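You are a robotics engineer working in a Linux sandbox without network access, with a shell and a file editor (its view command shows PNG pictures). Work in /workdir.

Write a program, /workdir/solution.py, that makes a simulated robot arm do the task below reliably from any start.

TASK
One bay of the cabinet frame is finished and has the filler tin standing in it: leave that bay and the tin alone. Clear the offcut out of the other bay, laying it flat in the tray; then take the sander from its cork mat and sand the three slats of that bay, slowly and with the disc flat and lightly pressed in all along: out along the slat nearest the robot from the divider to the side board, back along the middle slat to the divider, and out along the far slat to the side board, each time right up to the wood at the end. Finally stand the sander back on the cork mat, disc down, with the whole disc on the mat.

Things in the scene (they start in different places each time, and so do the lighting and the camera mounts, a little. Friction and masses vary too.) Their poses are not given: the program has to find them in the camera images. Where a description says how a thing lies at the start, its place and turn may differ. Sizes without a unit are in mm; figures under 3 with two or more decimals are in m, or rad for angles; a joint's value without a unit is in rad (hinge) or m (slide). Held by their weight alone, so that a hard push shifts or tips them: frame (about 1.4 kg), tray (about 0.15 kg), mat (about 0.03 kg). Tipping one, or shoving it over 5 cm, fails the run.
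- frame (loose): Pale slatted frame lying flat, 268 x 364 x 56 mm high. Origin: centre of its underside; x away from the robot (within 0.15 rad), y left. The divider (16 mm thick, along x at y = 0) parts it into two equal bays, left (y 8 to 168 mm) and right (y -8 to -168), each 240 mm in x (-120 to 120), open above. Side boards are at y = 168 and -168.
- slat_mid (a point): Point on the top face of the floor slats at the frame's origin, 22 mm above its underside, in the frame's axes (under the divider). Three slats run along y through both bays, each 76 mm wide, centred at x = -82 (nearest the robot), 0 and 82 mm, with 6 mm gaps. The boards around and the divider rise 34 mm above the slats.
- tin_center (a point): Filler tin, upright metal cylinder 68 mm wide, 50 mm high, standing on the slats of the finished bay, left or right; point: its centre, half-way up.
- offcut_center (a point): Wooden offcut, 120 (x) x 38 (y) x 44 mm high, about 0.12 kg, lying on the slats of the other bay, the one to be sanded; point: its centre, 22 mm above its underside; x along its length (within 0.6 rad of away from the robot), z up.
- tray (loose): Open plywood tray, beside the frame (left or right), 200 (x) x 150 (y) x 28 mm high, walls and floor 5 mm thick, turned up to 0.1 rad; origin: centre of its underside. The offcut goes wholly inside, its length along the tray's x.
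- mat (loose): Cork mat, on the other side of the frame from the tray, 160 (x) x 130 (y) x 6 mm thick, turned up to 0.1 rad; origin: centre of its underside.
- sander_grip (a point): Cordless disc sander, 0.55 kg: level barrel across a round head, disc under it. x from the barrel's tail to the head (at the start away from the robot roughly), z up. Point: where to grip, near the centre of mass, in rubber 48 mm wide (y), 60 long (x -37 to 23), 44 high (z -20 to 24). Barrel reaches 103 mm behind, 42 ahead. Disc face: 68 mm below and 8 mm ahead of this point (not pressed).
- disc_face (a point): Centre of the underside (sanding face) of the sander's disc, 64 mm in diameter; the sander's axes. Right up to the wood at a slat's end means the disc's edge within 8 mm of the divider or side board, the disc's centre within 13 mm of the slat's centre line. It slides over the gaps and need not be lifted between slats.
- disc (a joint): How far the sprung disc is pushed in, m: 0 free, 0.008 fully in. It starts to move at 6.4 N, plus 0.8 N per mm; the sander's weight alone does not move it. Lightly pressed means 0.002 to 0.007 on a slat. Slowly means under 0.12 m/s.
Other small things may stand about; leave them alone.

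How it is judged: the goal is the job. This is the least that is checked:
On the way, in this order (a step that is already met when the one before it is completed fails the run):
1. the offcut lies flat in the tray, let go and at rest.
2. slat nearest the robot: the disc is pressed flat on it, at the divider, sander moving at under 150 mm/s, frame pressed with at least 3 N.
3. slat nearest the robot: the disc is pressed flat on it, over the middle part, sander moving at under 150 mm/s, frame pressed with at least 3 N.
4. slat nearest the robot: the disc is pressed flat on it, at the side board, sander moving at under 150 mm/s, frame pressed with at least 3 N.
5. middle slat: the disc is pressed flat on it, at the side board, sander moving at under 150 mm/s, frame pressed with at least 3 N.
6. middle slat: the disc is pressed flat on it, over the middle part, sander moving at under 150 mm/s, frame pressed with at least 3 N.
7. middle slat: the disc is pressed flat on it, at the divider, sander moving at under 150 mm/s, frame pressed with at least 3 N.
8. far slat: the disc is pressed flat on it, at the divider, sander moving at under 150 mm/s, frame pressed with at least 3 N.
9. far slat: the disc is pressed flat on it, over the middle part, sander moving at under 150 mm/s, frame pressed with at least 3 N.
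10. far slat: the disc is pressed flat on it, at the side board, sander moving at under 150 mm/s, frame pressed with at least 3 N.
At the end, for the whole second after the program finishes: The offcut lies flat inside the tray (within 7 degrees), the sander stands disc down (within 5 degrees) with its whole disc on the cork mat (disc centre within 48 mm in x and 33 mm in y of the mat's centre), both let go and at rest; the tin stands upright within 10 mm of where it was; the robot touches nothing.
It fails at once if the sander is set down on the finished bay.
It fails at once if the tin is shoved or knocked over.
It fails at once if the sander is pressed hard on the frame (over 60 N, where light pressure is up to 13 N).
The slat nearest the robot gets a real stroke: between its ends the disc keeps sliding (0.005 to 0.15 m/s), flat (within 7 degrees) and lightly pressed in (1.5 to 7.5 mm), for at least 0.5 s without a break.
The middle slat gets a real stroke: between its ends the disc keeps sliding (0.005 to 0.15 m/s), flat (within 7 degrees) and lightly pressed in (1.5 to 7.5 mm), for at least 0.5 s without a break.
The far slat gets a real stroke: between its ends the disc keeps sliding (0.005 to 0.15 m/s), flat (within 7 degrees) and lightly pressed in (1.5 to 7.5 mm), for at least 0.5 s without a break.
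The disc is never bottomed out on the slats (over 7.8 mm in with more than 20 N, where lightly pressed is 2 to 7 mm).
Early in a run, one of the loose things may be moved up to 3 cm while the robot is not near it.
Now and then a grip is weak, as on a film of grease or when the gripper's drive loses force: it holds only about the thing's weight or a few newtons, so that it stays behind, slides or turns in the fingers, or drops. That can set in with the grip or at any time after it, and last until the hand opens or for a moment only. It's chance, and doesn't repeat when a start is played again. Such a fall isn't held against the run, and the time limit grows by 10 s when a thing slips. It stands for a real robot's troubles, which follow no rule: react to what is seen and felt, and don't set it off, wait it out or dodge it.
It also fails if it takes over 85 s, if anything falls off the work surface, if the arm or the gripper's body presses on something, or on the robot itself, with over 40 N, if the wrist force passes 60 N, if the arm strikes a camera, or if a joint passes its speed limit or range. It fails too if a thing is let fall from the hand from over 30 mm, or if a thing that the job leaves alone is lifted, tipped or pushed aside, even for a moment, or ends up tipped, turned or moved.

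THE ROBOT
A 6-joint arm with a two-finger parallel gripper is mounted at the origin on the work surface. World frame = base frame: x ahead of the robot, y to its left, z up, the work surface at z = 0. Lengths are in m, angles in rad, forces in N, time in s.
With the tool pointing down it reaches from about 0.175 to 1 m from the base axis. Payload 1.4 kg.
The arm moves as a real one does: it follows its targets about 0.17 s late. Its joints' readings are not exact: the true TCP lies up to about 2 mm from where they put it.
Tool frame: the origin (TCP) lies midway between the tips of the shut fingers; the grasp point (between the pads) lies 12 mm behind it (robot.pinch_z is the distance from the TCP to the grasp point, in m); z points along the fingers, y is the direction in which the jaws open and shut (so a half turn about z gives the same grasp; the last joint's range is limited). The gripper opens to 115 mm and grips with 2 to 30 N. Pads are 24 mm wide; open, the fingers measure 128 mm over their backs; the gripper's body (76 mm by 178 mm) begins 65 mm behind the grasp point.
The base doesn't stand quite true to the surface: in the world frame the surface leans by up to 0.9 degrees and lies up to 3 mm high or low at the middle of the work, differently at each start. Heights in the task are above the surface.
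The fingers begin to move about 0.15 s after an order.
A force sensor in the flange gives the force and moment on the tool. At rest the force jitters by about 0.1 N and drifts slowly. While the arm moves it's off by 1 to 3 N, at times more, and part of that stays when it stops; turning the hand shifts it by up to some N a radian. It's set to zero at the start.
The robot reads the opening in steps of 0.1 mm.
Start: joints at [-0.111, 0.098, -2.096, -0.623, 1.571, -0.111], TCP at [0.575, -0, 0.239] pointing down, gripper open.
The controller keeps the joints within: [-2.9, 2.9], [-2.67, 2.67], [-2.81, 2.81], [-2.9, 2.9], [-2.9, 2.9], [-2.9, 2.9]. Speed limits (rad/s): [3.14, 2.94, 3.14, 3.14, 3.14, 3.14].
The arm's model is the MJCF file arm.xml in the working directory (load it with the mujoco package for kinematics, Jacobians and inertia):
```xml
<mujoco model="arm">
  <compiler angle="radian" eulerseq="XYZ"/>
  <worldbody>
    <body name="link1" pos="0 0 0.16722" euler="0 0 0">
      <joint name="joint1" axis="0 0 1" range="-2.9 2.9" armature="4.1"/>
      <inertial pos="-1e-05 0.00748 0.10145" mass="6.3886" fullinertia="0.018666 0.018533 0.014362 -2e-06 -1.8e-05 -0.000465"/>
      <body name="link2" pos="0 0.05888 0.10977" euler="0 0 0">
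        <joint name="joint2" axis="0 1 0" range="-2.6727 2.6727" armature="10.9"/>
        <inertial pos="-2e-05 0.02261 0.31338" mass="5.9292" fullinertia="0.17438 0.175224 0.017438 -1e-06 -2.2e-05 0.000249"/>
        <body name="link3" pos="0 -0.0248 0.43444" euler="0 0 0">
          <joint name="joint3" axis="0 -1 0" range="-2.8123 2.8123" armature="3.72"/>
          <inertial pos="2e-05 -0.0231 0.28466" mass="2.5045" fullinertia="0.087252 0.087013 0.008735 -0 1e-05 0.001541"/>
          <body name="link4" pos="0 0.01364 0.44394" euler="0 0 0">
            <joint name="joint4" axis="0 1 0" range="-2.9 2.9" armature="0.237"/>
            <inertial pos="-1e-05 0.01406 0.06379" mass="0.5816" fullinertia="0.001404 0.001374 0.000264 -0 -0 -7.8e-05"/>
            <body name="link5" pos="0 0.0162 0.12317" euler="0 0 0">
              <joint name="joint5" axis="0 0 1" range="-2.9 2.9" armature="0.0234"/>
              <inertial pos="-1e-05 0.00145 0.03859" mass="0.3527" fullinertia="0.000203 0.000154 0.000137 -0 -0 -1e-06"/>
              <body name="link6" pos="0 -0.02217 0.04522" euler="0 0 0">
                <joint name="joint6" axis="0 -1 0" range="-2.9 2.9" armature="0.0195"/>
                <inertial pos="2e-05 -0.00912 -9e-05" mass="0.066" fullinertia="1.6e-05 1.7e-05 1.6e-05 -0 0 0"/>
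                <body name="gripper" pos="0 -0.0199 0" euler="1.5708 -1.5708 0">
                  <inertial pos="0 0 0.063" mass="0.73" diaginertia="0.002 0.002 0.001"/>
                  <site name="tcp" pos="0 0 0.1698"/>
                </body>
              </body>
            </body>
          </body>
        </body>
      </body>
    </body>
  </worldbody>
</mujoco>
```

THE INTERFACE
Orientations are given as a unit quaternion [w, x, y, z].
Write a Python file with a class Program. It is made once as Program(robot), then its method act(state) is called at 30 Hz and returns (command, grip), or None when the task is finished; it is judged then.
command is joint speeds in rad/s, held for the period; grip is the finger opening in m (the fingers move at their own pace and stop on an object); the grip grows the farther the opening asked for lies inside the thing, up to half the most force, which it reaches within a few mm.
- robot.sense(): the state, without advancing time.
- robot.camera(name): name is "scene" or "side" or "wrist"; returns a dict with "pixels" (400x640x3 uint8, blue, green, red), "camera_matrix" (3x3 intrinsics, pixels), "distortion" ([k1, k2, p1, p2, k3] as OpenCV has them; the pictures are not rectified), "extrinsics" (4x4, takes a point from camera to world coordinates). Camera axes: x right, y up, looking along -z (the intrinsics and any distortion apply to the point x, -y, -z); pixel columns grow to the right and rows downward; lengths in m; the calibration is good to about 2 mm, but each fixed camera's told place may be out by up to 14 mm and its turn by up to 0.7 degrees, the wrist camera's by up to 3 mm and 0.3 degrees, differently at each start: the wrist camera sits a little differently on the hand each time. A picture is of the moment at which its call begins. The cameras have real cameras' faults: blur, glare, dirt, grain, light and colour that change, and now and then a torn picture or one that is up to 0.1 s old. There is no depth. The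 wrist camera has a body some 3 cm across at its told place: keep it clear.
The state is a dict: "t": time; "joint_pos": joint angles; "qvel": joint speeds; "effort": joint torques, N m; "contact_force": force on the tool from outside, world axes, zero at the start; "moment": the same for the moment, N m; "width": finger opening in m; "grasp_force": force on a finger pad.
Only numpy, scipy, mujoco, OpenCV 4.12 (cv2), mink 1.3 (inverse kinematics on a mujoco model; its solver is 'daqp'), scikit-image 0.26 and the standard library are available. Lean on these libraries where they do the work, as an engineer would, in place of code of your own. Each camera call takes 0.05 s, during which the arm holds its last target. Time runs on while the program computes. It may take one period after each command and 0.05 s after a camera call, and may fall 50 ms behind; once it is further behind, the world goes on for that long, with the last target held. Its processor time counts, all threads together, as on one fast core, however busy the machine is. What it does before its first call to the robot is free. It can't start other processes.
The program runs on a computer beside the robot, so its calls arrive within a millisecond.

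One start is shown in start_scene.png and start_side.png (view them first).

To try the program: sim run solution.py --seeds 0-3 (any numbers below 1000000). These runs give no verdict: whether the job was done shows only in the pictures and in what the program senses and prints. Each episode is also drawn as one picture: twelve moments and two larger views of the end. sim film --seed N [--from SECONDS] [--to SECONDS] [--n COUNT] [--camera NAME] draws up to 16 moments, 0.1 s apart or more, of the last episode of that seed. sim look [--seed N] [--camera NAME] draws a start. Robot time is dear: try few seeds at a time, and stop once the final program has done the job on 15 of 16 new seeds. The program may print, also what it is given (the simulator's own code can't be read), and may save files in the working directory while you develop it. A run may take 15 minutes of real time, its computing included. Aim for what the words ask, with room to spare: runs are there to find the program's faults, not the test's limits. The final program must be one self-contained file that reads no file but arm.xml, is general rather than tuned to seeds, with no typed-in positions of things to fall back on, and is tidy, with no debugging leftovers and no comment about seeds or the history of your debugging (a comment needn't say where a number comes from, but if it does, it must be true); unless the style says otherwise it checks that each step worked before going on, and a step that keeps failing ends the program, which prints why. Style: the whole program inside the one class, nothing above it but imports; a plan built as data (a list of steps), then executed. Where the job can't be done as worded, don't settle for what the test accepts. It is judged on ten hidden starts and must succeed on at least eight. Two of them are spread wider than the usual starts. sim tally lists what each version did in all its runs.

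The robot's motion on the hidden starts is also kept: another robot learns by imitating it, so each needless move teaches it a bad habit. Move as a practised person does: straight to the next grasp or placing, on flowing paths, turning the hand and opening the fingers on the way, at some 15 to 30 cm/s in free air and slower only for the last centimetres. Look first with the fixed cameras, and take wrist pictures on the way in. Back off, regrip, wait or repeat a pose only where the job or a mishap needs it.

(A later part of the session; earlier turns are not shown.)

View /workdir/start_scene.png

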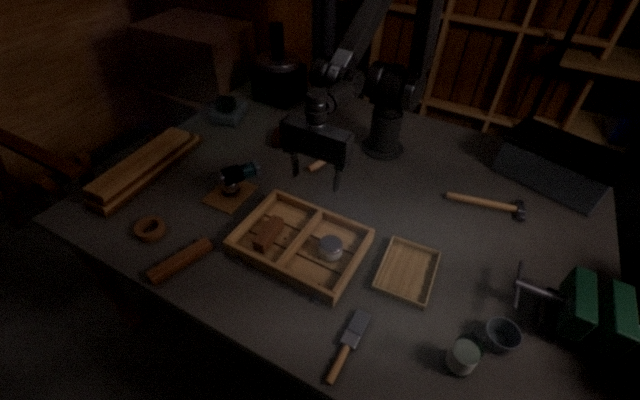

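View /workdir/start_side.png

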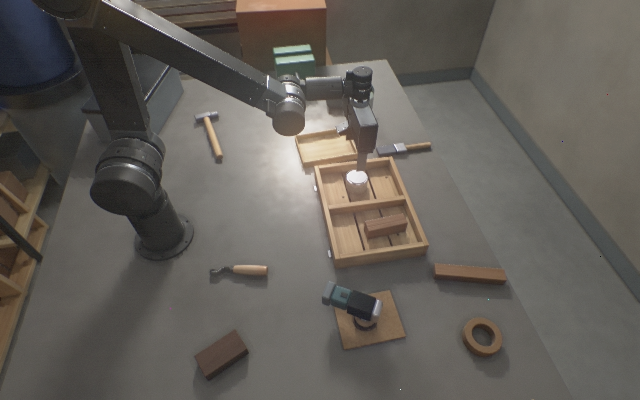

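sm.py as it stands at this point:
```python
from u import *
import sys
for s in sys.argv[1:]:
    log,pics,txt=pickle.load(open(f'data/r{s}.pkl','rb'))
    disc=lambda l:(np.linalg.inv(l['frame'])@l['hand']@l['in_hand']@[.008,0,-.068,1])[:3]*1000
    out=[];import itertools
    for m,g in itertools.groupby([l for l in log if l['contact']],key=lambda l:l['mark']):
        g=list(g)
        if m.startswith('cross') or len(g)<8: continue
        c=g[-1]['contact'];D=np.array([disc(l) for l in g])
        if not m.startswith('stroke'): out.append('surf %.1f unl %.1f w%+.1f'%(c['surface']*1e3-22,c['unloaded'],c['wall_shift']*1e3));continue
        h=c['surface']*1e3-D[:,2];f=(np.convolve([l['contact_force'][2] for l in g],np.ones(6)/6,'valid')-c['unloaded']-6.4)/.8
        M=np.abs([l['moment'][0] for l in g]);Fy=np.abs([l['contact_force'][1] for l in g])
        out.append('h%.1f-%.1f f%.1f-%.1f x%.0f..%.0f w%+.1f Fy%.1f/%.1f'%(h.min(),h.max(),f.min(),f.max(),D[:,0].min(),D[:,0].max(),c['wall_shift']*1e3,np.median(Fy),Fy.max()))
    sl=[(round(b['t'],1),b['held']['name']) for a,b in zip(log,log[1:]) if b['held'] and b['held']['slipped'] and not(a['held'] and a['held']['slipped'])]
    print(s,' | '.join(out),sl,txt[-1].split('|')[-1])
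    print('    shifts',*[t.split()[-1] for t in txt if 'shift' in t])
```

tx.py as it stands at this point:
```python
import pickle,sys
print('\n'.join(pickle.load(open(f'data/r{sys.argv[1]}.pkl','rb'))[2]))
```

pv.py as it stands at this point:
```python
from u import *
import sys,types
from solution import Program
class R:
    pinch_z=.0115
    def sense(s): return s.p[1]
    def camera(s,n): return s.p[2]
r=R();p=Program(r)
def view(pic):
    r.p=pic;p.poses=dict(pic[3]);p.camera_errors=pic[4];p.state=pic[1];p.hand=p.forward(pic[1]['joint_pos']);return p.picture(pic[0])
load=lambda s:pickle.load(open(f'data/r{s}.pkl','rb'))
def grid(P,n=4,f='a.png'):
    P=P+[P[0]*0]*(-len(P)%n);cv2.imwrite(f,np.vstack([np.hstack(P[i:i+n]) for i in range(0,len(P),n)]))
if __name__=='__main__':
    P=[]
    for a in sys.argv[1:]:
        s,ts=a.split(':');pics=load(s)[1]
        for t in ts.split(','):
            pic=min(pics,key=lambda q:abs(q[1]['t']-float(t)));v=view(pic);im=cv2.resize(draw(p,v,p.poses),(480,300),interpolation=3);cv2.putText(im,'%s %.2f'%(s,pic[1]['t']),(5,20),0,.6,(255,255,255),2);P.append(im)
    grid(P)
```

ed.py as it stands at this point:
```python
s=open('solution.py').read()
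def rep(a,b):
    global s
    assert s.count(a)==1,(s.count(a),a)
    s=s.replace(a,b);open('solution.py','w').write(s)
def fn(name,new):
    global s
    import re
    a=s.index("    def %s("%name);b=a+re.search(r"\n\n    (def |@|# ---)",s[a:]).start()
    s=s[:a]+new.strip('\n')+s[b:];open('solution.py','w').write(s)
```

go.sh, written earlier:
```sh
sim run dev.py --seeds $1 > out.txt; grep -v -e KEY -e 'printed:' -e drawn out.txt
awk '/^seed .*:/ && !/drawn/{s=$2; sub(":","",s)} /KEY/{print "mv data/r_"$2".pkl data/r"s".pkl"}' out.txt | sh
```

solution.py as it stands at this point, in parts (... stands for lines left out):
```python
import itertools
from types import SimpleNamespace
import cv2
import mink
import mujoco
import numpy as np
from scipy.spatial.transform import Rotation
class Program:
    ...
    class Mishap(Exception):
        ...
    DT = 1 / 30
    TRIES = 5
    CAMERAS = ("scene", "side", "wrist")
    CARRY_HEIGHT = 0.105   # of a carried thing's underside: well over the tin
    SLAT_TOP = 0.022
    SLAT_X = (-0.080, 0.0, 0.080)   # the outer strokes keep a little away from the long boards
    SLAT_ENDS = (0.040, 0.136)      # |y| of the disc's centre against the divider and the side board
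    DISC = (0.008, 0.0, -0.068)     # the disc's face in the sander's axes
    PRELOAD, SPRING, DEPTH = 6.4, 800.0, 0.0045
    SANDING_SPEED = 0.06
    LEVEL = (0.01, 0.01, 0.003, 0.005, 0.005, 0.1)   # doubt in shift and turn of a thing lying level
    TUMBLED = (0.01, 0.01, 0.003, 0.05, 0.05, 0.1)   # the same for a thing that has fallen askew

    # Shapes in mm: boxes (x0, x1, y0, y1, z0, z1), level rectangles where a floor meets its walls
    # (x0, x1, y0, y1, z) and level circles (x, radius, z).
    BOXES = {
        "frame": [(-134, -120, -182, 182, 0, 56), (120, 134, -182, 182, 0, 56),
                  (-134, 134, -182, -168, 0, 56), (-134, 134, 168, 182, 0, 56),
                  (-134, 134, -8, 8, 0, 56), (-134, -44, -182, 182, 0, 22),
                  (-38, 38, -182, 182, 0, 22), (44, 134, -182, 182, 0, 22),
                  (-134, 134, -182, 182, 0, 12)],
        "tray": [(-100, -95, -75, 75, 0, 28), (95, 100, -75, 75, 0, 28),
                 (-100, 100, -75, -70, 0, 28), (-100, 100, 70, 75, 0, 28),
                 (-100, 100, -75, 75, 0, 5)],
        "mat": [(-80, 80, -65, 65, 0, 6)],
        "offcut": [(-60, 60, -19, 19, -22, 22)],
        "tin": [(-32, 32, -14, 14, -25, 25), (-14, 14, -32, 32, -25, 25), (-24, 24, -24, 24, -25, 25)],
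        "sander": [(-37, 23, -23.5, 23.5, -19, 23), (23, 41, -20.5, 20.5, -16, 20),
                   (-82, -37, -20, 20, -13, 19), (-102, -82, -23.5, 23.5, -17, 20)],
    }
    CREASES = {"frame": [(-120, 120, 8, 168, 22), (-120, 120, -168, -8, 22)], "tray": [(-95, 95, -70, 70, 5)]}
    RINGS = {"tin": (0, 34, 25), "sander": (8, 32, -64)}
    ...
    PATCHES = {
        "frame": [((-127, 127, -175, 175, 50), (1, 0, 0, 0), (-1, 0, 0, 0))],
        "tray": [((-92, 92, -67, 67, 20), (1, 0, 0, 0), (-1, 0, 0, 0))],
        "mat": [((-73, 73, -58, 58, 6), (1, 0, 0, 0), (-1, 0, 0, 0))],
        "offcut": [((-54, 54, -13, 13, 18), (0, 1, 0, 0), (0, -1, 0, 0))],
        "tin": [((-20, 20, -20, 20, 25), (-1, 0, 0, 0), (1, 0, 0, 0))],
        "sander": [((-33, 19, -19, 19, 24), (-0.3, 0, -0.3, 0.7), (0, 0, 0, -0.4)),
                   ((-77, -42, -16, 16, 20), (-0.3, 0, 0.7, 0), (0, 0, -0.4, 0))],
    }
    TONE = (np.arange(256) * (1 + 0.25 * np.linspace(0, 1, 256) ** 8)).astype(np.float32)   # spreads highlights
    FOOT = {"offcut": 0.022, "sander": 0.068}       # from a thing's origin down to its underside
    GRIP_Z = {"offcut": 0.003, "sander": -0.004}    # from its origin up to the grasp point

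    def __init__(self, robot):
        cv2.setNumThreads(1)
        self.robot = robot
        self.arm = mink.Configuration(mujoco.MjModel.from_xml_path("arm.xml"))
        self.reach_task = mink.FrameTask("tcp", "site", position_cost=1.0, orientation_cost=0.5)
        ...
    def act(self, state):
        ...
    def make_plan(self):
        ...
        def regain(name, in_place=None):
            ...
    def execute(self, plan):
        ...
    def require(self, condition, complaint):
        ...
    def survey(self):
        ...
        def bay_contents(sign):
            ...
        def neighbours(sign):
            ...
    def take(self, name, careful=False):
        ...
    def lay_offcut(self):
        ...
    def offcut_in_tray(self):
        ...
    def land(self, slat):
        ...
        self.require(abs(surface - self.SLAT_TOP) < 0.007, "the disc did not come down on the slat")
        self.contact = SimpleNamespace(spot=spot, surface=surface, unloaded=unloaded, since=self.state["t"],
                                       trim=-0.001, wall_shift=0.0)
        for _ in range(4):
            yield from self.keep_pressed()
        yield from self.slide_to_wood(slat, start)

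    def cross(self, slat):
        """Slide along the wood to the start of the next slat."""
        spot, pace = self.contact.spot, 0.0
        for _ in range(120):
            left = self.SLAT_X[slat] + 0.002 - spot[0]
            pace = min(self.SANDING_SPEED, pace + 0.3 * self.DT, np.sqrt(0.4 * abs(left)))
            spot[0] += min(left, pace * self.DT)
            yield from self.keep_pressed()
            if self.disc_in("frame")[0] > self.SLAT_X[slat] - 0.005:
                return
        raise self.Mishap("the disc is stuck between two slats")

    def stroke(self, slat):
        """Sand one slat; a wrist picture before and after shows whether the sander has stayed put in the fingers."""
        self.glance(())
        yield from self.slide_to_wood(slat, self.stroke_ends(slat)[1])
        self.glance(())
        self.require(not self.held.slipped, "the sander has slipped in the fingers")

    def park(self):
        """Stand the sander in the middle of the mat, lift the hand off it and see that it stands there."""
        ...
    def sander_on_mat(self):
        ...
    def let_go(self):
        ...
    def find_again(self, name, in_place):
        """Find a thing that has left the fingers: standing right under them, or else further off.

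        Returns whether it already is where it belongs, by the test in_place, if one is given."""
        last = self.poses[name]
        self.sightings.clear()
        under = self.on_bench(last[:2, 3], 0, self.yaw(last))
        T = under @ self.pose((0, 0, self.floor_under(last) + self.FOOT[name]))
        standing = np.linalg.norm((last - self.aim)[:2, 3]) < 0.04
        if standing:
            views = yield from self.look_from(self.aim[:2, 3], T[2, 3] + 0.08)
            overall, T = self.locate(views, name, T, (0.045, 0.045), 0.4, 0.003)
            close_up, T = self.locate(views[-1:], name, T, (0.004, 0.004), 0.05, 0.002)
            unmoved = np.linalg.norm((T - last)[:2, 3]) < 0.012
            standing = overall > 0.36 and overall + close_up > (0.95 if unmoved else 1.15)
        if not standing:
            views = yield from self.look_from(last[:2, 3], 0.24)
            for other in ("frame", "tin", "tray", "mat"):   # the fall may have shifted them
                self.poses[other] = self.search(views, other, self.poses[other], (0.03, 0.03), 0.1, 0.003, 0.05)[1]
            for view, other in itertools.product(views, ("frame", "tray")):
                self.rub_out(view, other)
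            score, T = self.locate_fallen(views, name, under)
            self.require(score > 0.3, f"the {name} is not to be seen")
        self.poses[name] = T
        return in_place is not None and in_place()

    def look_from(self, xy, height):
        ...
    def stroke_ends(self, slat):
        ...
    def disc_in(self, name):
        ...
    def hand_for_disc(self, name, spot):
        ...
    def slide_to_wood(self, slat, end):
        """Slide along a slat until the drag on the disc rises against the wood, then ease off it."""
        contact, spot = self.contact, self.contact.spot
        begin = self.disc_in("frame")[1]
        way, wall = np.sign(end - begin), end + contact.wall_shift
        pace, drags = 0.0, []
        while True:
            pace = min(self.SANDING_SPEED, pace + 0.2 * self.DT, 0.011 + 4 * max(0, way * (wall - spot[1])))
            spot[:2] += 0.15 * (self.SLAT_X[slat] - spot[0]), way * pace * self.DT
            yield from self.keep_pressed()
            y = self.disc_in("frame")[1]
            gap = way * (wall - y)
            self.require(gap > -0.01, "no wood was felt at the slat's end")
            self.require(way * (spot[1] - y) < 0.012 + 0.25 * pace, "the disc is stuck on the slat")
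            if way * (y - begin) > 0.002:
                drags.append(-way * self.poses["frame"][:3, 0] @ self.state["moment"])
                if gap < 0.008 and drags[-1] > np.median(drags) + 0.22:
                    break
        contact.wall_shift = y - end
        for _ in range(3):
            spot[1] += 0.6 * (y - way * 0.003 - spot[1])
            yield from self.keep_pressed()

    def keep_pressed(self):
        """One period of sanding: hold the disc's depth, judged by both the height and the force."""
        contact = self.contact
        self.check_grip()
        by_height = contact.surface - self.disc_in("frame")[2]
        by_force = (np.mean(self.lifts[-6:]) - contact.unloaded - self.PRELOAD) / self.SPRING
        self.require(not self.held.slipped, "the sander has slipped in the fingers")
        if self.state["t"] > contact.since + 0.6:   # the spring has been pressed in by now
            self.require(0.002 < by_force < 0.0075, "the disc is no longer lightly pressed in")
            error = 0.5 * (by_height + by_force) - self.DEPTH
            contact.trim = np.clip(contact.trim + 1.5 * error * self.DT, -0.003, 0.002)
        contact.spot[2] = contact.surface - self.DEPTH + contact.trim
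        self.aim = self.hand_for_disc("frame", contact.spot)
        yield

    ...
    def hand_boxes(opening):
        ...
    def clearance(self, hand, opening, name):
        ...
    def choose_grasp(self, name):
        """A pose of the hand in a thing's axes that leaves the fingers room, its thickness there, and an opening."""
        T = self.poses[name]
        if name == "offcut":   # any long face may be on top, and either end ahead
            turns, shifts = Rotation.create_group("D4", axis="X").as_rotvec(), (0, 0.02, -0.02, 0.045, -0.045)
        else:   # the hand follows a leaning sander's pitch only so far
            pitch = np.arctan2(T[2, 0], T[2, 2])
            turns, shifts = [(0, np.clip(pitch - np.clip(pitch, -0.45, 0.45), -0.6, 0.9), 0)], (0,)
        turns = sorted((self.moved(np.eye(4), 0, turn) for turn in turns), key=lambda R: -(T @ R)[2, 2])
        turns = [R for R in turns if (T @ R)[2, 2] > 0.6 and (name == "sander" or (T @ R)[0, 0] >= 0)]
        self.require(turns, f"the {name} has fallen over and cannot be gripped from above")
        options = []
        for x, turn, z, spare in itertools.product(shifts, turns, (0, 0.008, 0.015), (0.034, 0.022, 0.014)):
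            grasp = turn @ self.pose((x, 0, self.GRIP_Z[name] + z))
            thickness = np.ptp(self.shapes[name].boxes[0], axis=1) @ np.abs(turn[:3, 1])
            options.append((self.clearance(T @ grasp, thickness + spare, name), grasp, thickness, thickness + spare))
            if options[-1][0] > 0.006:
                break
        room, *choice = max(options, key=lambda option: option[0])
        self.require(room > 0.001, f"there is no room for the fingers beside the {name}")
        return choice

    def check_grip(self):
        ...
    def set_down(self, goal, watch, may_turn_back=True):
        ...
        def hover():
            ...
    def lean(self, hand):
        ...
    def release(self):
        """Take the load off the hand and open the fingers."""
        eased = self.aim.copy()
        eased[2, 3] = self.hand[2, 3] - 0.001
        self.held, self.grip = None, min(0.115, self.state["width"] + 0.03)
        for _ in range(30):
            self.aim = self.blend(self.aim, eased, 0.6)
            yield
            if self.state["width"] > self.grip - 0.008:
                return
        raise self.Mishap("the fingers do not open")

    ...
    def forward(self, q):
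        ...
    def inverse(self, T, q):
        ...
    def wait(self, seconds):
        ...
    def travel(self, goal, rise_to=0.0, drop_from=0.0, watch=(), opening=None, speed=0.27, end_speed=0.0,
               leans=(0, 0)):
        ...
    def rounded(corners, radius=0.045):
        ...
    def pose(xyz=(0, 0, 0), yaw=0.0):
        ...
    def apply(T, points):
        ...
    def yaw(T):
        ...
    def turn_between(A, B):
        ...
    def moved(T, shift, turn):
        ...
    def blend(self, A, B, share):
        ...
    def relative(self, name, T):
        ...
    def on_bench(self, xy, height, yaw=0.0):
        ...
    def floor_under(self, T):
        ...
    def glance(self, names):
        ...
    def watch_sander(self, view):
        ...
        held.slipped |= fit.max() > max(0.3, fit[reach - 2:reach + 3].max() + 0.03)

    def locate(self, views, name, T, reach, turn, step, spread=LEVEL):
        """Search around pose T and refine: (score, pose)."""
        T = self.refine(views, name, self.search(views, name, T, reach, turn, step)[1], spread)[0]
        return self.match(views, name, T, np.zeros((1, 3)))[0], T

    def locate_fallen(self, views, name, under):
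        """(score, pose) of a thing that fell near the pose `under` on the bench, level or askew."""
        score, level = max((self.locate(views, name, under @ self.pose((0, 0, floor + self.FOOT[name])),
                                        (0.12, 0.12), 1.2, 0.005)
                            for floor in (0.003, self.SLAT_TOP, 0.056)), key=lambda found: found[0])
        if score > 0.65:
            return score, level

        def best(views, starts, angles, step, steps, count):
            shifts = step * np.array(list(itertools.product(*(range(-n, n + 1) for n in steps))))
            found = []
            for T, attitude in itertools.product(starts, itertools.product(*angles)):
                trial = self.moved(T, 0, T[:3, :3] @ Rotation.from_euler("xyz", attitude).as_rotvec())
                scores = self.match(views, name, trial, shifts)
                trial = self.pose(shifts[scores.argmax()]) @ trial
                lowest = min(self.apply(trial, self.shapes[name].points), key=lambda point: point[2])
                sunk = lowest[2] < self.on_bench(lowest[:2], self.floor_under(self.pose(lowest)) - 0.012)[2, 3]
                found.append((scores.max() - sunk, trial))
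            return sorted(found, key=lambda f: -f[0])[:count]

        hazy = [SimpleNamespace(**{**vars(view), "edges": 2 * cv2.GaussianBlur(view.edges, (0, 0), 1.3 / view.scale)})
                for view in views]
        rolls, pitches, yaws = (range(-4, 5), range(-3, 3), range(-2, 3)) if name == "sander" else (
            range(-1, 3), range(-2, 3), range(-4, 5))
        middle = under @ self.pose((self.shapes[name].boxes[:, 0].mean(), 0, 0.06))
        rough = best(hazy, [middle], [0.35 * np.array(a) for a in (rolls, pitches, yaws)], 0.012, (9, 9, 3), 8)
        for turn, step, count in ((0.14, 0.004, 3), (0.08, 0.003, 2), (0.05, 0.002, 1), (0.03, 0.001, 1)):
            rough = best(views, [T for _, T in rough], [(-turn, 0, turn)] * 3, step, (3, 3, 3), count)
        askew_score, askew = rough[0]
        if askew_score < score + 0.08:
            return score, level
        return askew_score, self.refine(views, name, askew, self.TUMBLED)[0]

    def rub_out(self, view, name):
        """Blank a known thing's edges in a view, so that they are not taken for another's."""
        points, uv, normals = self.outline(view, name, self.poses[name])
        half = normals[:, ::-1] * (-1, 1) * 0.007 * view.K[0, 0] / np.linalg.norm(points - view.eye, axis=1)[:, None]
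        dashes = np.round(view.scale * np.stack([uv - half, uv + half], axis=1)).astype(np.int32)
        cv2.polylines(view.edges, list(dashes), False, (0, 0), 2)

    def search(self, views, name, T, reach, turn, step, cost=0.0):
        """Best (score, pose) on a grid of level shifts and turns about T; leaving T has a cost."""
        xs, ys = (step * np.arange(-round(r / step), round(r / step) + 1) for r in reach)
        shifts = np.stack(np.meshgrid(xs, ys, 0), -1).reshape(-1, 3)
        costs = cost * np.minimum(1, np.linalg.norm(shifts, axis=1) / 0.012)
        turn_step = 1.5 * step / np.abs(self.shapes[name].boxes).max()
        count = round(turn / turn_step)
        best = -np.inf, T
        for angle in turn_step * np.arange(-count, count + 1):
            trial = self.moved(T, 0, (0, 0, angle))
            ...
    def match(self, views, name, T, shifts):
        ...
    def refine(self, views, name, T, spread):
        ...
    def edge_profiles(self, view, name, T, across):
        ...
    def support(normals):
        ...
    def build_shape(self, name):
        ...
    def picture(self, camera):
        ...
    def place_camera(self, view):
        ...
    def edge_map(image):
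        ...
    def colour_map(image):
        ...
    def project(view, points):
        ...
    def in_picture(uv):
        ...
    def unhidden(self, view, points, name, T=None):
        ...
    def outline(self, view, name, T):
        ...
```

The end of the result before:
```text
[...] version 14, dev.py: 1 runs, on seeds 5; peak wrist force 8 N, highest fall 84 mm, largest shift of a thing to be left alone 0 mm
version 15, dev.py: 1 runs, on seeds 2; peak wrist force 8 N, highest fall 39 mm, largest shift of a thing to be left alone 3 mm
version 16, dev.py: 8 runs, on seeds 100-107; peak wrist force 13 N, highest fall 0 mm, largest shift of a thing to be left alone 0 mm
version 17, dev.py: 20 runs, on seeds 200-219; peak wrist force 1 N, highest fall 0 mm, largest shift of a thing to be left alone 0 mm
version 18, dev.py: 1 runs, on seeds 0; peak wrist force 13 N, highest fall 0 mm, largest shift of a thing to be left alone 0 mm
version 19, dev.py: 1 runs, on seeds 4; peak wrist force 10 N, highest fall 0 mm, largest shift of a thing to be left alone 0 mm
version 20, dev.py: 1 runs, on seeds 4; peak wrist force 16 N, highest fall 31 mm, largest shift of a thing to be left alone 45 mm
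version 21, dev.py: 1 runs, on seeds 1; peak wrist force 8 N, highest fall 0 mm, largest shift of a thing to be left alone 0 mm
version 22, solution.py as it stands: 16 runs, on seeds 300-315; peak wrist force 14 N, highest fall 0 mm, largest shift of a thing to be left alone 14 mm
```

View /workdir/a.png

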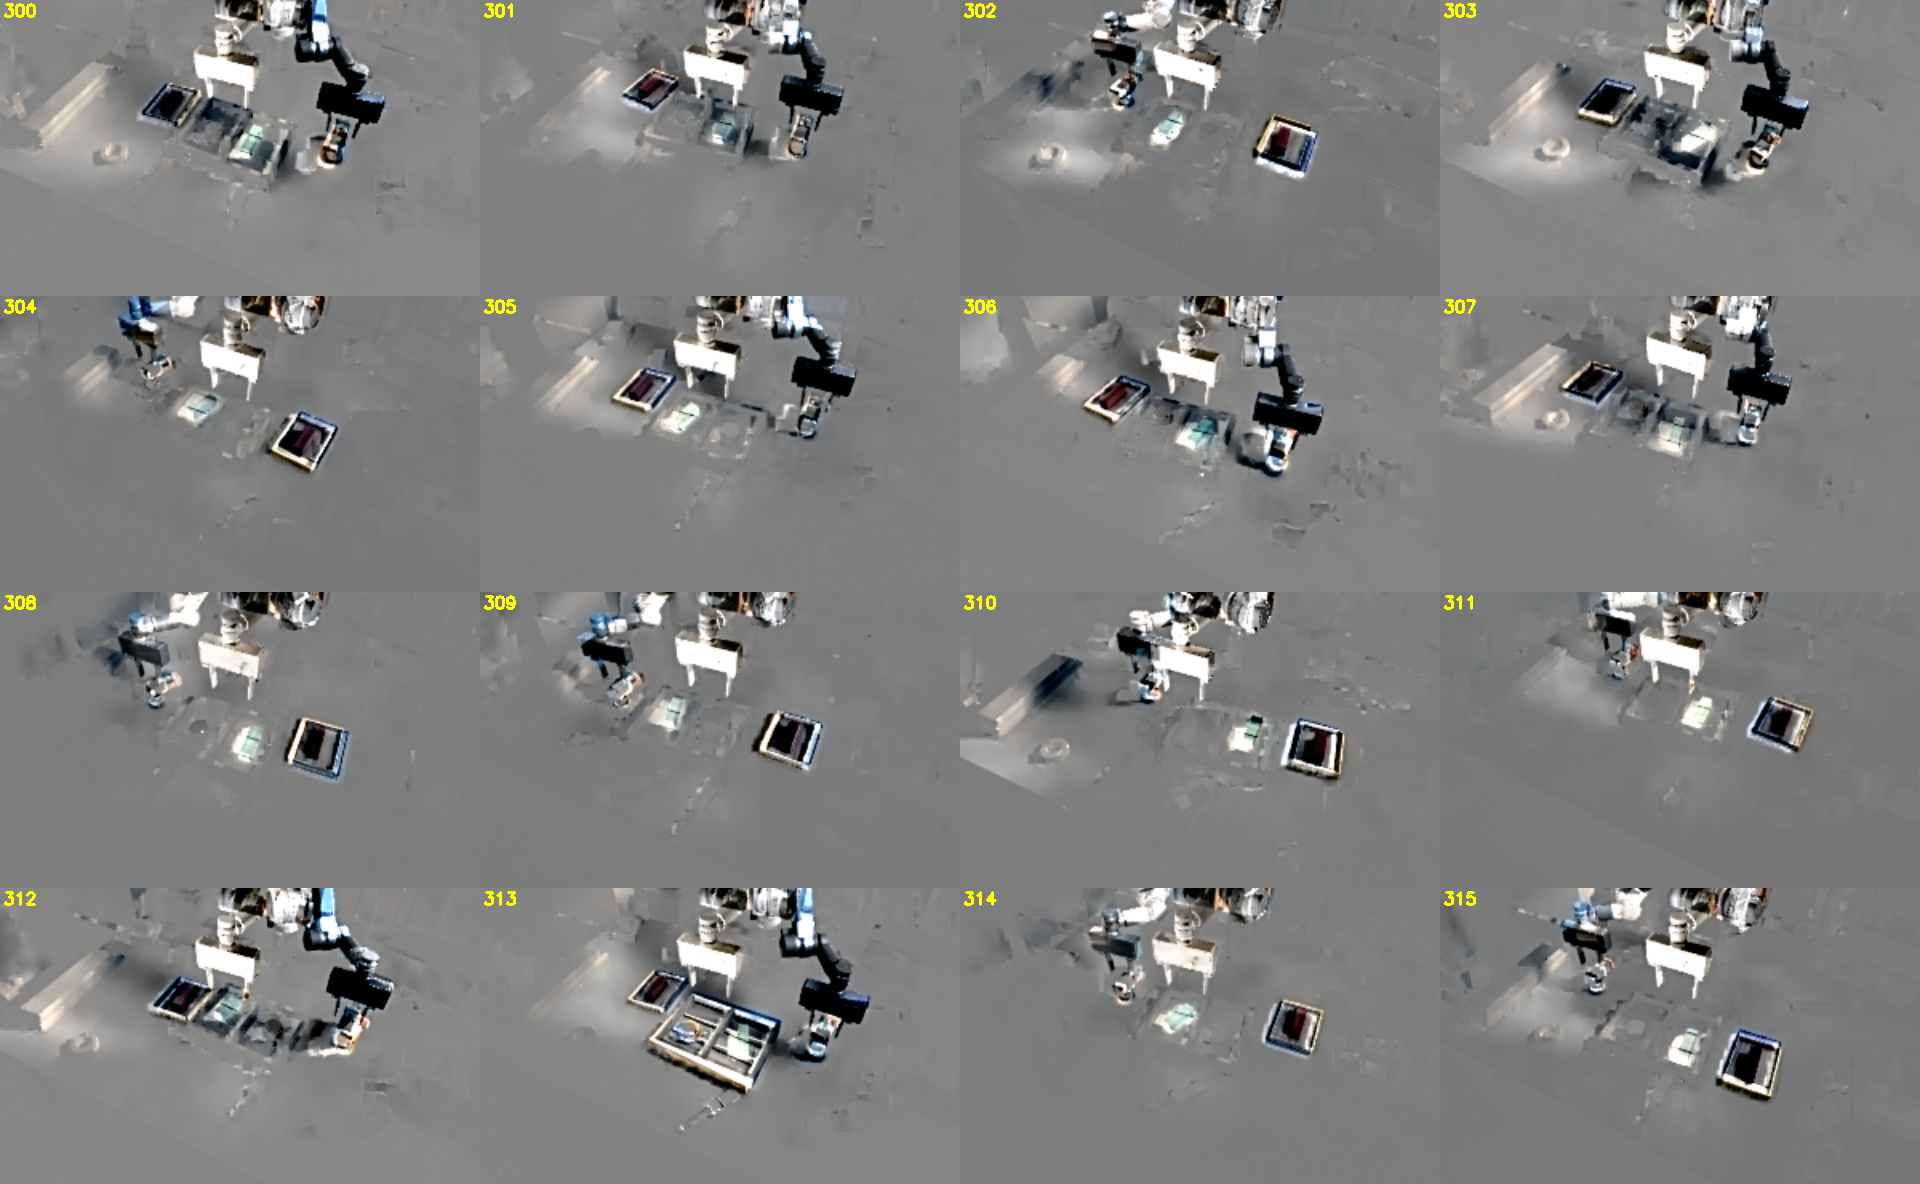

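```bash
cd /workdir; sim film --seed 313 --from 10.6 --to 40.6 --n 16 --camera wrist; cp $(ls -t pics/* | head -1) b.png; sim film --seed 313 --from 26 --to 29 --n 8 --camera wrist; cp $(ls -t pics/* | head -1) c.png
```

View /workdir/b.png

```bash
cd /workdir; cat solution.py devtail.py > dev.py; sh go.sh 313; python3 sm.py 313; python3 tx.py 313 | grep -e sander -e ==; python3 tr.py 313 8 99
```

View /workdir/a.png

```text
picture: /workdir/pics/part_0_313.png
picture: /workdir/pics/part_1_313.png
```

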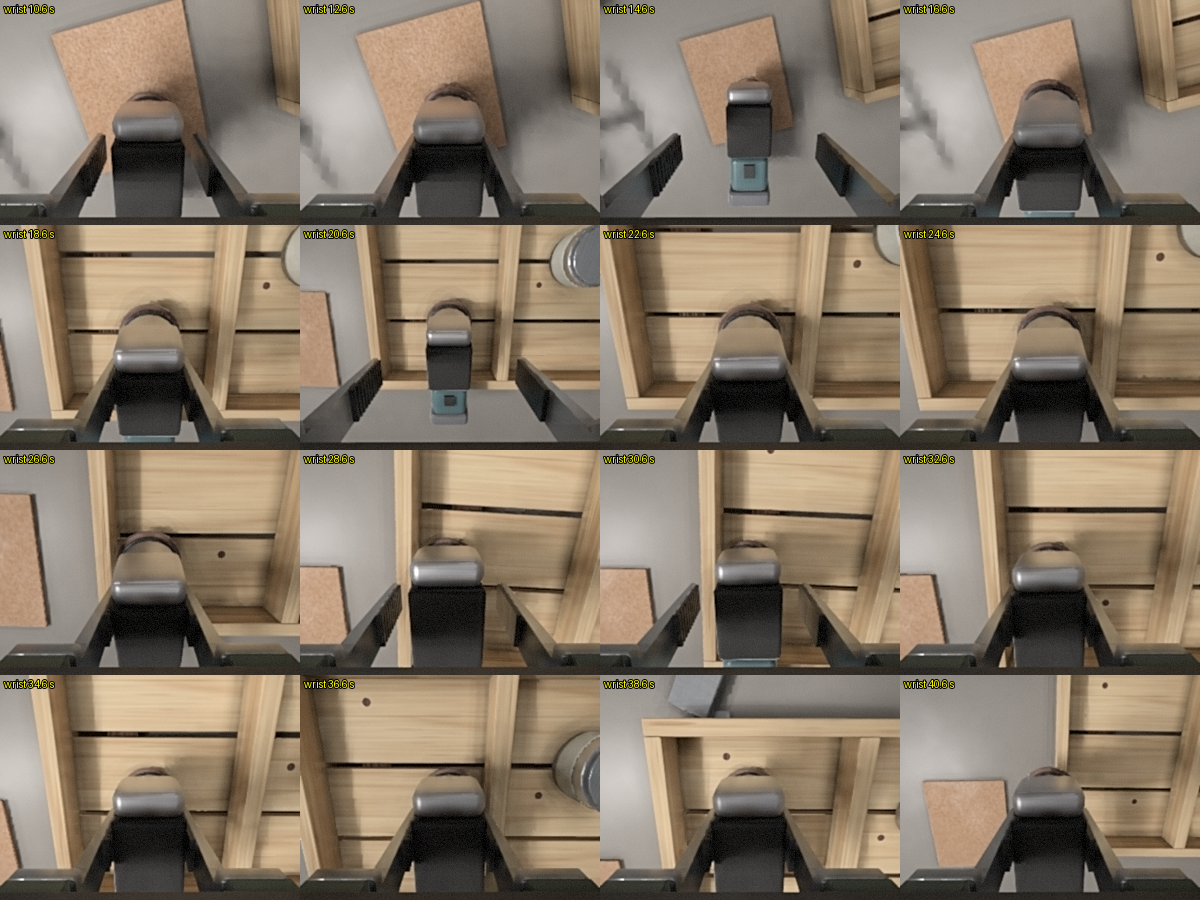

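```text
seed 313: ran (29.13 s, 0.88 s of it while the program computed)
  peaks (forces smoothed over 0.04 s; joint_speed as a share of its limit): {'wrist_N': 11.68, 'joint_speed': 0.29}
    Job done.
1 run
313 surf 0.2 unl -5.7 w-0.4 | h4.3-5.1 f3.8-5.0 x-80..-79 w-0.0 Fy2.8/6.0 | h4.4-4.6 f4.2-5.3 x-5..1 w-0.8 Fy2.1/6.0 | h3.7-4.4 f4.1-5.6 x75..82 w-0.8 Fy2.8/5.4 []  0.48 15.6 score 0.80
    shifts 0 0 0 0 0 0 0 0 0 0 0 0 0 0 0 0 0 0 0
0.00 == survey
0.00 sander 306.5 -255.3 73.7 -0.1 -0.1 7.8 | 0.11 7.7 score 0.00
0.00 sander 465.9 351.2 71.5 -0.1 -0.1 -16.4 | 0.45 42.2 score 0.50
1.02 == takeoff
2.93 == lay_offcut
6.38 == release
6.72 == takesan
9.25 sander 466.5 346.8 70.8 -0.1 -0.1 -15.7 | 0.42 10.6
9.57 sander 466.9 345.0 70.5 -0.1 -0.1 -11.6 | 0.44 11.4
9.88 sander 466.4 345.5 70.7 -0.1 -0.1 -17.0 | 0.65 15.2
10.20 sander 466.5 345.9 69.8 -0.1 -0.1 -17.0 | 0.46 10.2
10.92 == land0
14.40 == stroke0
16.65 == cross1
18.20 == stroke1
20.52 == cross2
22.07 == stroke2
24.25 == park
26.67 == release
27.73 sander 494.7 349.5 68.7 0.0 -0.3 -3.0 | 0.48 15.6 score 0.80
```

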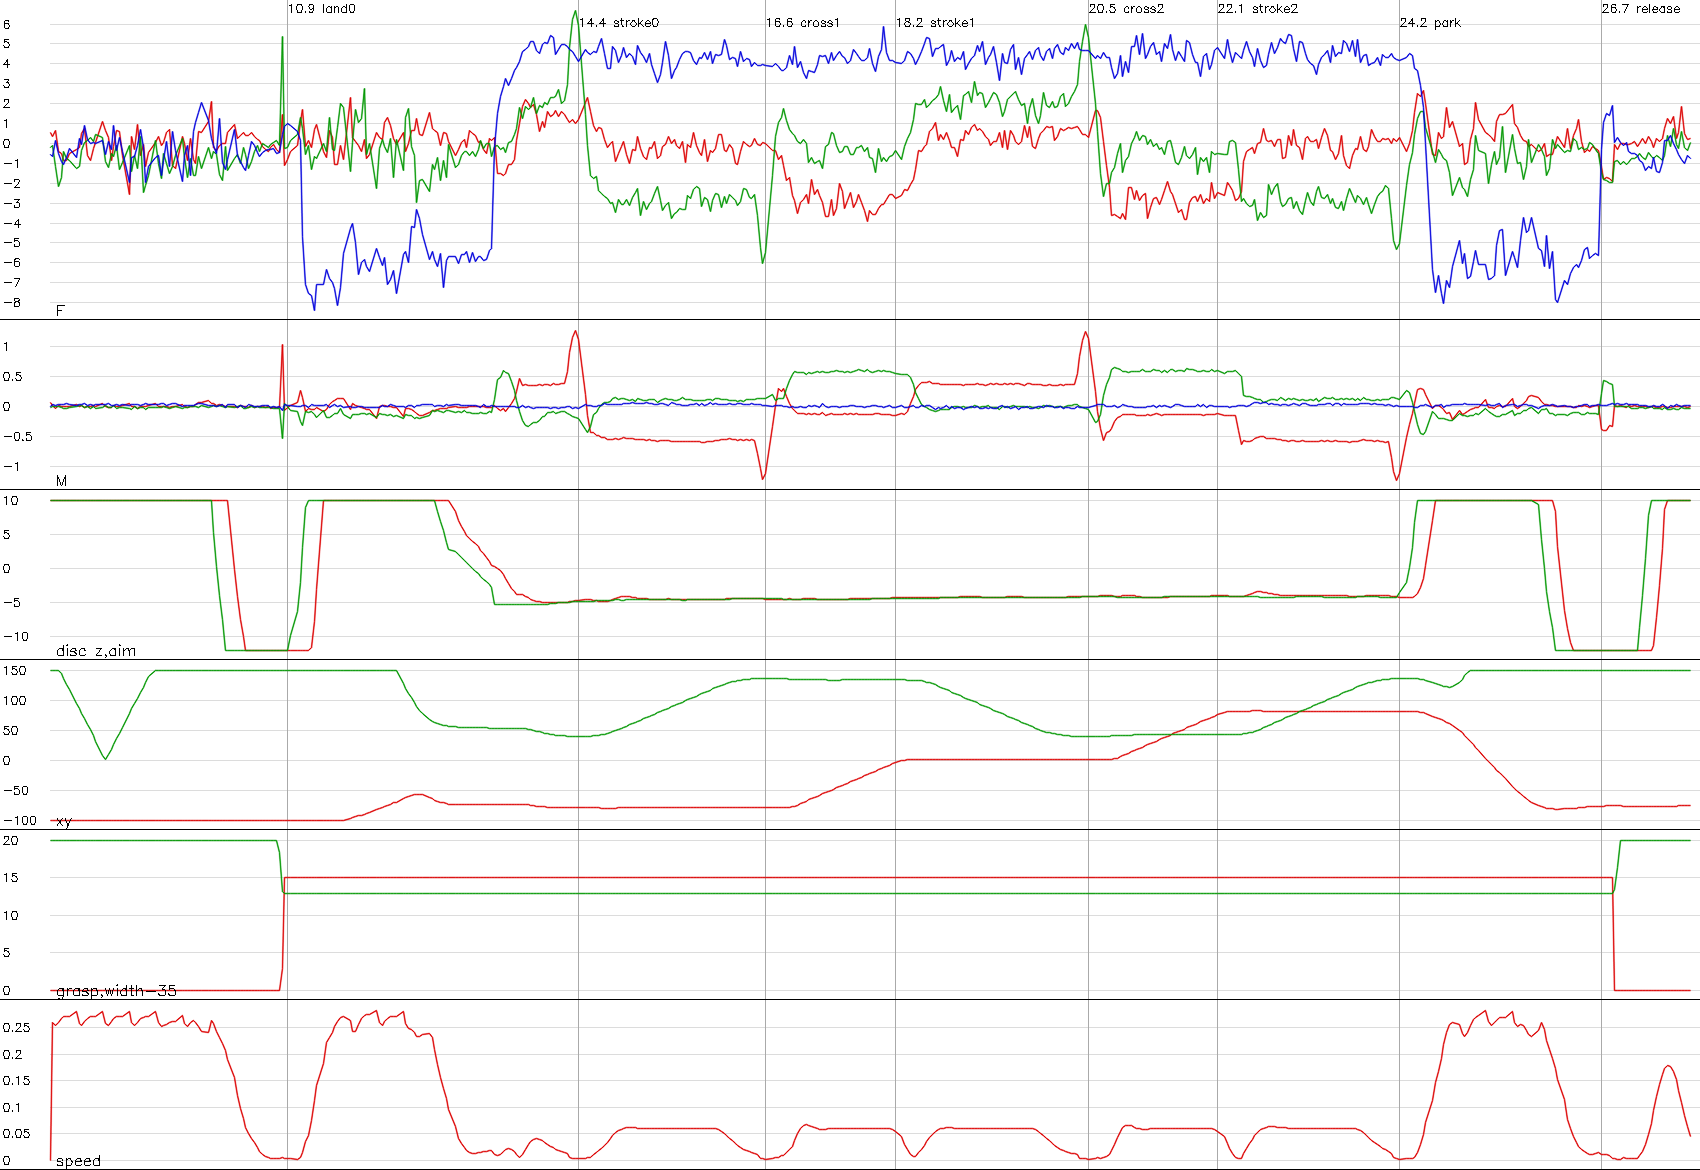

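```bash
cd /workdir; python3 - <<'E'
from pv import *
for s in list(range(100,108))+[313,6,8]:
    L=load(s)[0];i=max(i for i,l in enumerate(L) if l['mark']=='park')
    a=L[i-14:i-3];b=L[i+14:];m=lambda x,k:np.mean([l[k] for l in x],0)
    dM=m(a,'moment')-m(b,'moment');print(s,round((dM@L[i]['hand'][:3,1]/5.4-L[i]['in_hand'][0,3])*1e3,1),end='; ')
E
python3 - <<'E'
from ed import *
import ed
fn("locate_fallen",'''
    def locate_fallen(self, views, name, under):
        """(score, pose) of a thing that fell near the pose `under` on the bench, level or askew."""
        level = max((self.locate(views, name, under @ self.pose((0, 0, floor + self.FOOT[name])),
                                 (0.12, 0.12), 1.2, 0.005)
                     for floor in (0.003, self.SLAT_TOP, 0.056)), key=lambda found: found[0])[1]
        score, T = self.check_tilt(views, name, level)
        if score > 0.65:
            return score, T
        hazy = [SimpleNamespace(**{**vars(view), "edges": 2 * cv2.GaussianBlur(view.edges, (0, 0), 1.3 / view.scale)})
                for view in views]
        spans = ((-4, 5), (-3, 3), (-2, 3)) if name == "sander" else ((-1, 3), (-2, 3), (-4, 5))
        middle = under @ self.pose((self.shapes[name].boxes[:, 0].mean(), 0, 0.06))
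        rough = self.tumble(hazy, name, [middle], [0.35 * np.arange(*span) for span in spans], 0.012, (9, 9, 3), 8)
        askew = self.close_in(views, name, rough)
        return askew if askew[0] > score + 0.08 else (score, T)

    def check_tilt(self, views, name, level):
        """(score, pose): the level pose, unless a somewhat tilted one fits clearly better."""
        rough = self.tumble(views, name, [level], [(0,), 0.12 * np.arange(-4, 5), (0,)], 0.004, (5, 2, 3), 1)
        tilted = self.close_in(views, name, rough)
        level = self.tumble(views, name, [level], [(0,), (0,), (-0.03, 0, 0.03)], 0.001, (3, 3, 3), 1)[0]
        score = self.score(views, name, level)
        return tilted if tilted[0] > score + 0.04 and tilted[1][2, 2] < 0.997 else (score, level)

    def close_in(self, views, name, poses):
        """(score, pose) of the best fit near some rough poses, free in all six directions."""
        for turn, step, count in ((0.14, 0.004, 3), (0.08, 0.003, 2), (0.05, 0.002, 1), (0.03, 0.001, 1)):
            poses = self.tumble(views, name, poses, [(-turn, 0, turn)] * 3, step, (3, 3, 3), min(count, len(poses)))
        return self.score(views, name, poses[0]), self.refine(views, name, poses[0], self.TUMBLED)[0]

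    def tumble(self, views, name, starts, angles, step, steps, count):
        """The best few poses on a grid of shifts and of (roll, pitch, yaw) angles about the starts."""
        shifts = step * np.array(list(itertools.product(*(range(-n, n + 1) for n in steps))))
        found = []
        for T, attitude in itertools.product(starts, itertools.product(*angles)):
            trial = self.moved(T, 0, T[:3, :3] @ Rotation.from_euler("xyz", attitude).as_rotvec())
            scores = self.match(views, name, trial, shifts)
            trial = self.pose(shifts[scores.argmax()]) @ trial
            points = self.apply(trial, self.shapes[name].points)
            lowest = points[points[:, 2].argmin()]
            sunk = lowest[2] < self.on_bench(lowest[:2], self.floor_under(self.pose(lowest)) - 0.012)[2, 3]
            found.append((scores.max() - sunk, trial))
        return [T for _, T in sorted(found, key=lambda f: -f[0])[:count]]
''')
rep('''        return self.match(views, name, T, np.zeros((1, 3)))[0], T
''','''        return self.score(views, name, T), T

    def score(self, views, name, T):
        return self.match(views, name, T, np.zeros((1, 3)))[0]
''')
rep('''            overall, T = self.locate(views, name, T, (0.045, 0.045), 0.4, 0.003)
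            close_up, T = self.locate(views[-1:], name, T, (0.004, 0.004), 0.05, 0.002)
''','''            overall, T = self.check_tilt(views, name, self.locate(views, name, T, (0.045, 0.045), 0.4, 0.003)[1])
            close_up, T = self.locate(views[-1:], name, T, (0.004, 0.004), 0.05, 0.002)
''')
rep('''    GRIP_Z = {"offcut": 0.003, "sander": -0.004}    # from its origin up to the grasp point''','''    GRASP = {"offcut": (0, 0, 0.003), "sander": (-0.010, 0, -0.004)}   # the sander is a little tail-heavy''')
rep('''{"offcut": 0.022, "sander": 0.068}       #''','''{"offcut": 0.022, "sander": 0.068}   #''')
rep("self.pose((x, 0, self.GRIP_Z[name] + z))","self.pose(np.add(self.GRASP[name], (x, 0, z)))")
fn("cross",'''
    def cross(self, slat):
        """Slide along the wood to the start of the next slat."""
        spot, pace, drags = self.contact.spot, 0.0, []
        for _ in range(120):
            left = self.SLAT_X[slat] + 0.002 - spot[0]
            pace = min(self.SANDING_SPEED, pace + 0.3 * self.DT, np.sqrt(0.4 * abs(left)))
            spot[0] += min(left, pace * self.DT)
            yield from self.keep_pressed()
            x = self.disc_in("frame")[0]
            if x > self.SLAT_X[slat] - 0.005:
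                return
            if x > self.SLAT_X[slat - 1] + 0.01:
                self.require(self.drag_rise(drags, (1, 0, 0)) < self.SNAG, "the disc has caught on something")
        raise self.Mishap("the disc is stuck between two slats")
''')
rep('''                drags.append(-way * self.poses["frame"][:3, 0] @ self.state["moment"])
                if gap < 0.008 and drags[-1] > np.median(drags) + 0.22:
                    break
''','''                rise = self.drag_rise(drags, (0, way, 0))
                if gap < 0.008 and rise > self.TOUCH:
                    break
                self.require(rise < self.SNAG, "the disc has caught on something")
''')
rep('''    def keep_pressed(self):''','''    def drag_rise(self, drags, heading):
        """Record the drag on the disc, as a moment at the wrist; returns how far it exceeds the usual so far."""
        drags.append(self.state["moment"] @ self.poses["frame"][:3, :3] @ np.cross((0, 0, 1), heading))
        return drags[-1] - np.median(drags)

    def keep_pressed(self):''')
rep('''    SANDING_SPEED = 0.06
''','''    SANDING_SPEED = 0.06
    TOUCH, SNAG = 0.22, 0.4         # rise in drag, N m, that means wood at the end, or a snag on the way
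''')
rep('''        eased[2, 3] = self.hand[2, 3] - 0.001
''','''        eased[:3, 3] = self.hand[:3, 3] + np.clip((self.aim - self.hand)[:3, 3], -0.0015, 0.0015)
''')
E
cat > t10.py <<'E'
from pv import *
for s in sys.argv[1:]:
    log,pics,_=load(s)
    for i,q in enumerate(pics):
        if q[0]=='scene' and i:
            n='sander' if [l['mark'] for l in log if l['t']<=q[1]['t']-.01][-1].endswith('san') else 'offcut'
            V=[view(k) for k in pics[i:i+3]];L=p.poses[n];T=p.on_bench(L[:2,3],p.floor_under(L)+p.FOOT[n],p.yaw(L));t=time.time()
            a,T=p.locate(V,n,T,(.045,.045),.4,.003);ci=p.close_in;o=[]
            p.close_in=lambda *x:(o.append(ci(*x)),o[-1])[1];b,U=p.check_tilt(V,n,T);p.close_in=ci
            print(s,round(q[1]['t'],1),n,'level %.2f tilted %.2f'%(a,o[0][0]),six(o[0][1])[3:5],'chosen %.2f'%b,six(U)[3:5],round(time.time()-t,2))
E
OMP_NUM_THREADS=1 python3 t10.py 1 7 11 21 3 A5 A3
cat > inj3.sh <<'E'
# put the sander down pitched, as after it has turned in the fingers
cat solution.py devtail.py > dev.py; cat >> dev.py <<X
    once = True
    def hand_for_disc(s, n, spot):
        T = super().hand_for_disc(n, spot)
        if s.once:
            if s.state['t'] > s._t0 + 1.3: s.held.slipped = True
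            return s.moved(T, 0, T[:3, 1] * -$2)
        return T
    def find_again(s, n, *a):
        if n == 'sander': s.once = False
        return super().find_again(n, *a)
X
sh go.sh $1
E
sh inj3.sh 313 0.27; python3 sm.py 313; OMP_NUM_THREADS=1 python3 t10.py 313; sim tally | tail -1
```

```text
100 -12.1; 101 -23.3; 102 -19.9; 103 -18.6; 104 -10.7; 105 -17.3; 106 -13.9; 107 -4.1; 313 -16.5; 6 -10.8; 8 -10.0; 1 5.2 offcut level 0.81 tilted 0.87 [5.99 4.07] chosen 0.87 [0.14 0.36] 0.47
1 19.3 sander level 0.66 tilted 0.67 [-2.49  5.48] chosen 0.69 [0.1  0.65] 0.68
1 37.0 sander level 0.59 tilted 0.66 [-6.33 -8.52] chosen 0.66 [-6.33 -8.52] 0.6
7 20.4 sander level 0.60 tilted 0.66 [8.6  2.85] chosen 0.66 [8.6  2.85] 0.6
11 15.3 sander level 0.68 tilted 0.76 [-8.61  1.22] chosen 0.76 [-8.61  1.22] 0.56
11 22.1 sander level 0.76 tilted 0.77 [-6.24  1.71] chosen 0.79 [-0.44 -0.23] 0.58
21 12.4 sander level 0.66 tilted 0.64 [-1.37 -0.28] chosen 0.67 [-0.48  0.34] 0.61
3 4.7 offcut level 0.55 tilted 0.64 [-6.53  4.47] chosen 0.64 [-6.53  4.47] 0.4
A5 16.2 sander level 0.80 tilted 0.87 [ 9.16 -1.81] chosen 0.84 [0.5  0.07] 0.58
A5 24.2 sander level 0.78 tilted 0.86 [ 7.48 -2.25] chosen 0.86 [ 7.48 -2.25] 0.57
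A5 32.4 sander level 0.80 tilted 0.86 [ 7.48 -1.43] chosen 0.83 [0.52 0.06] 0.58
A3 17.7 sander level 0.91 tilted 1.00 [-3.7   1.99] chosen 0.99 [ 0.19 -0.31] 0.62
A3 26.1 sander level 0.89 tilted 0.99 [-3.23 -0.49] chosen 0.94 [ 0.27 -0.37] 0.66
A3 34.5 sander level 0.85 tilted 0.96 [-3.69  1.36] chosen 0.91 [ 0.33 -0.44] 0.67
seed 313: ran (36.0 s, 1.53 s of it while the program computed)
  peaks (forces smoothed over 0.04 s; joint_speed as a share of its limit): {'wrist_N': 17.13, 'joint_speed': 0.65}
    14.6 s, fetch the sander: the sander has slipped in the fingers
    Job done.
1 run
313 surf -1.6 unl -5.9 w+0.0 | h4.3-5.0 f4.0-5.2 x-80..-79 w+0.4 Fy2.8/7.1 | h4.3-4.7 f4.1-5.3 x-5..1 w-0.4 Fy2.0/6.0 | h3.4-4.4 f4.0-5.5 x75..81 w-0.4 Fy2.7/6.3 [(12.8, 'sander')]  0.40 14.1 score 0.81
    shifts 0 0 0 0 0 0 0 0 0 0 1 1 0 0 0 0 1 0 0 0 0 0 0
313 16.0 sander level 0.50 tilted 0.79 [ -0.12 -14.53] chosen 0.79 [ -0.12 -14.53] 0.64
The program as it stands hasn't run.
```

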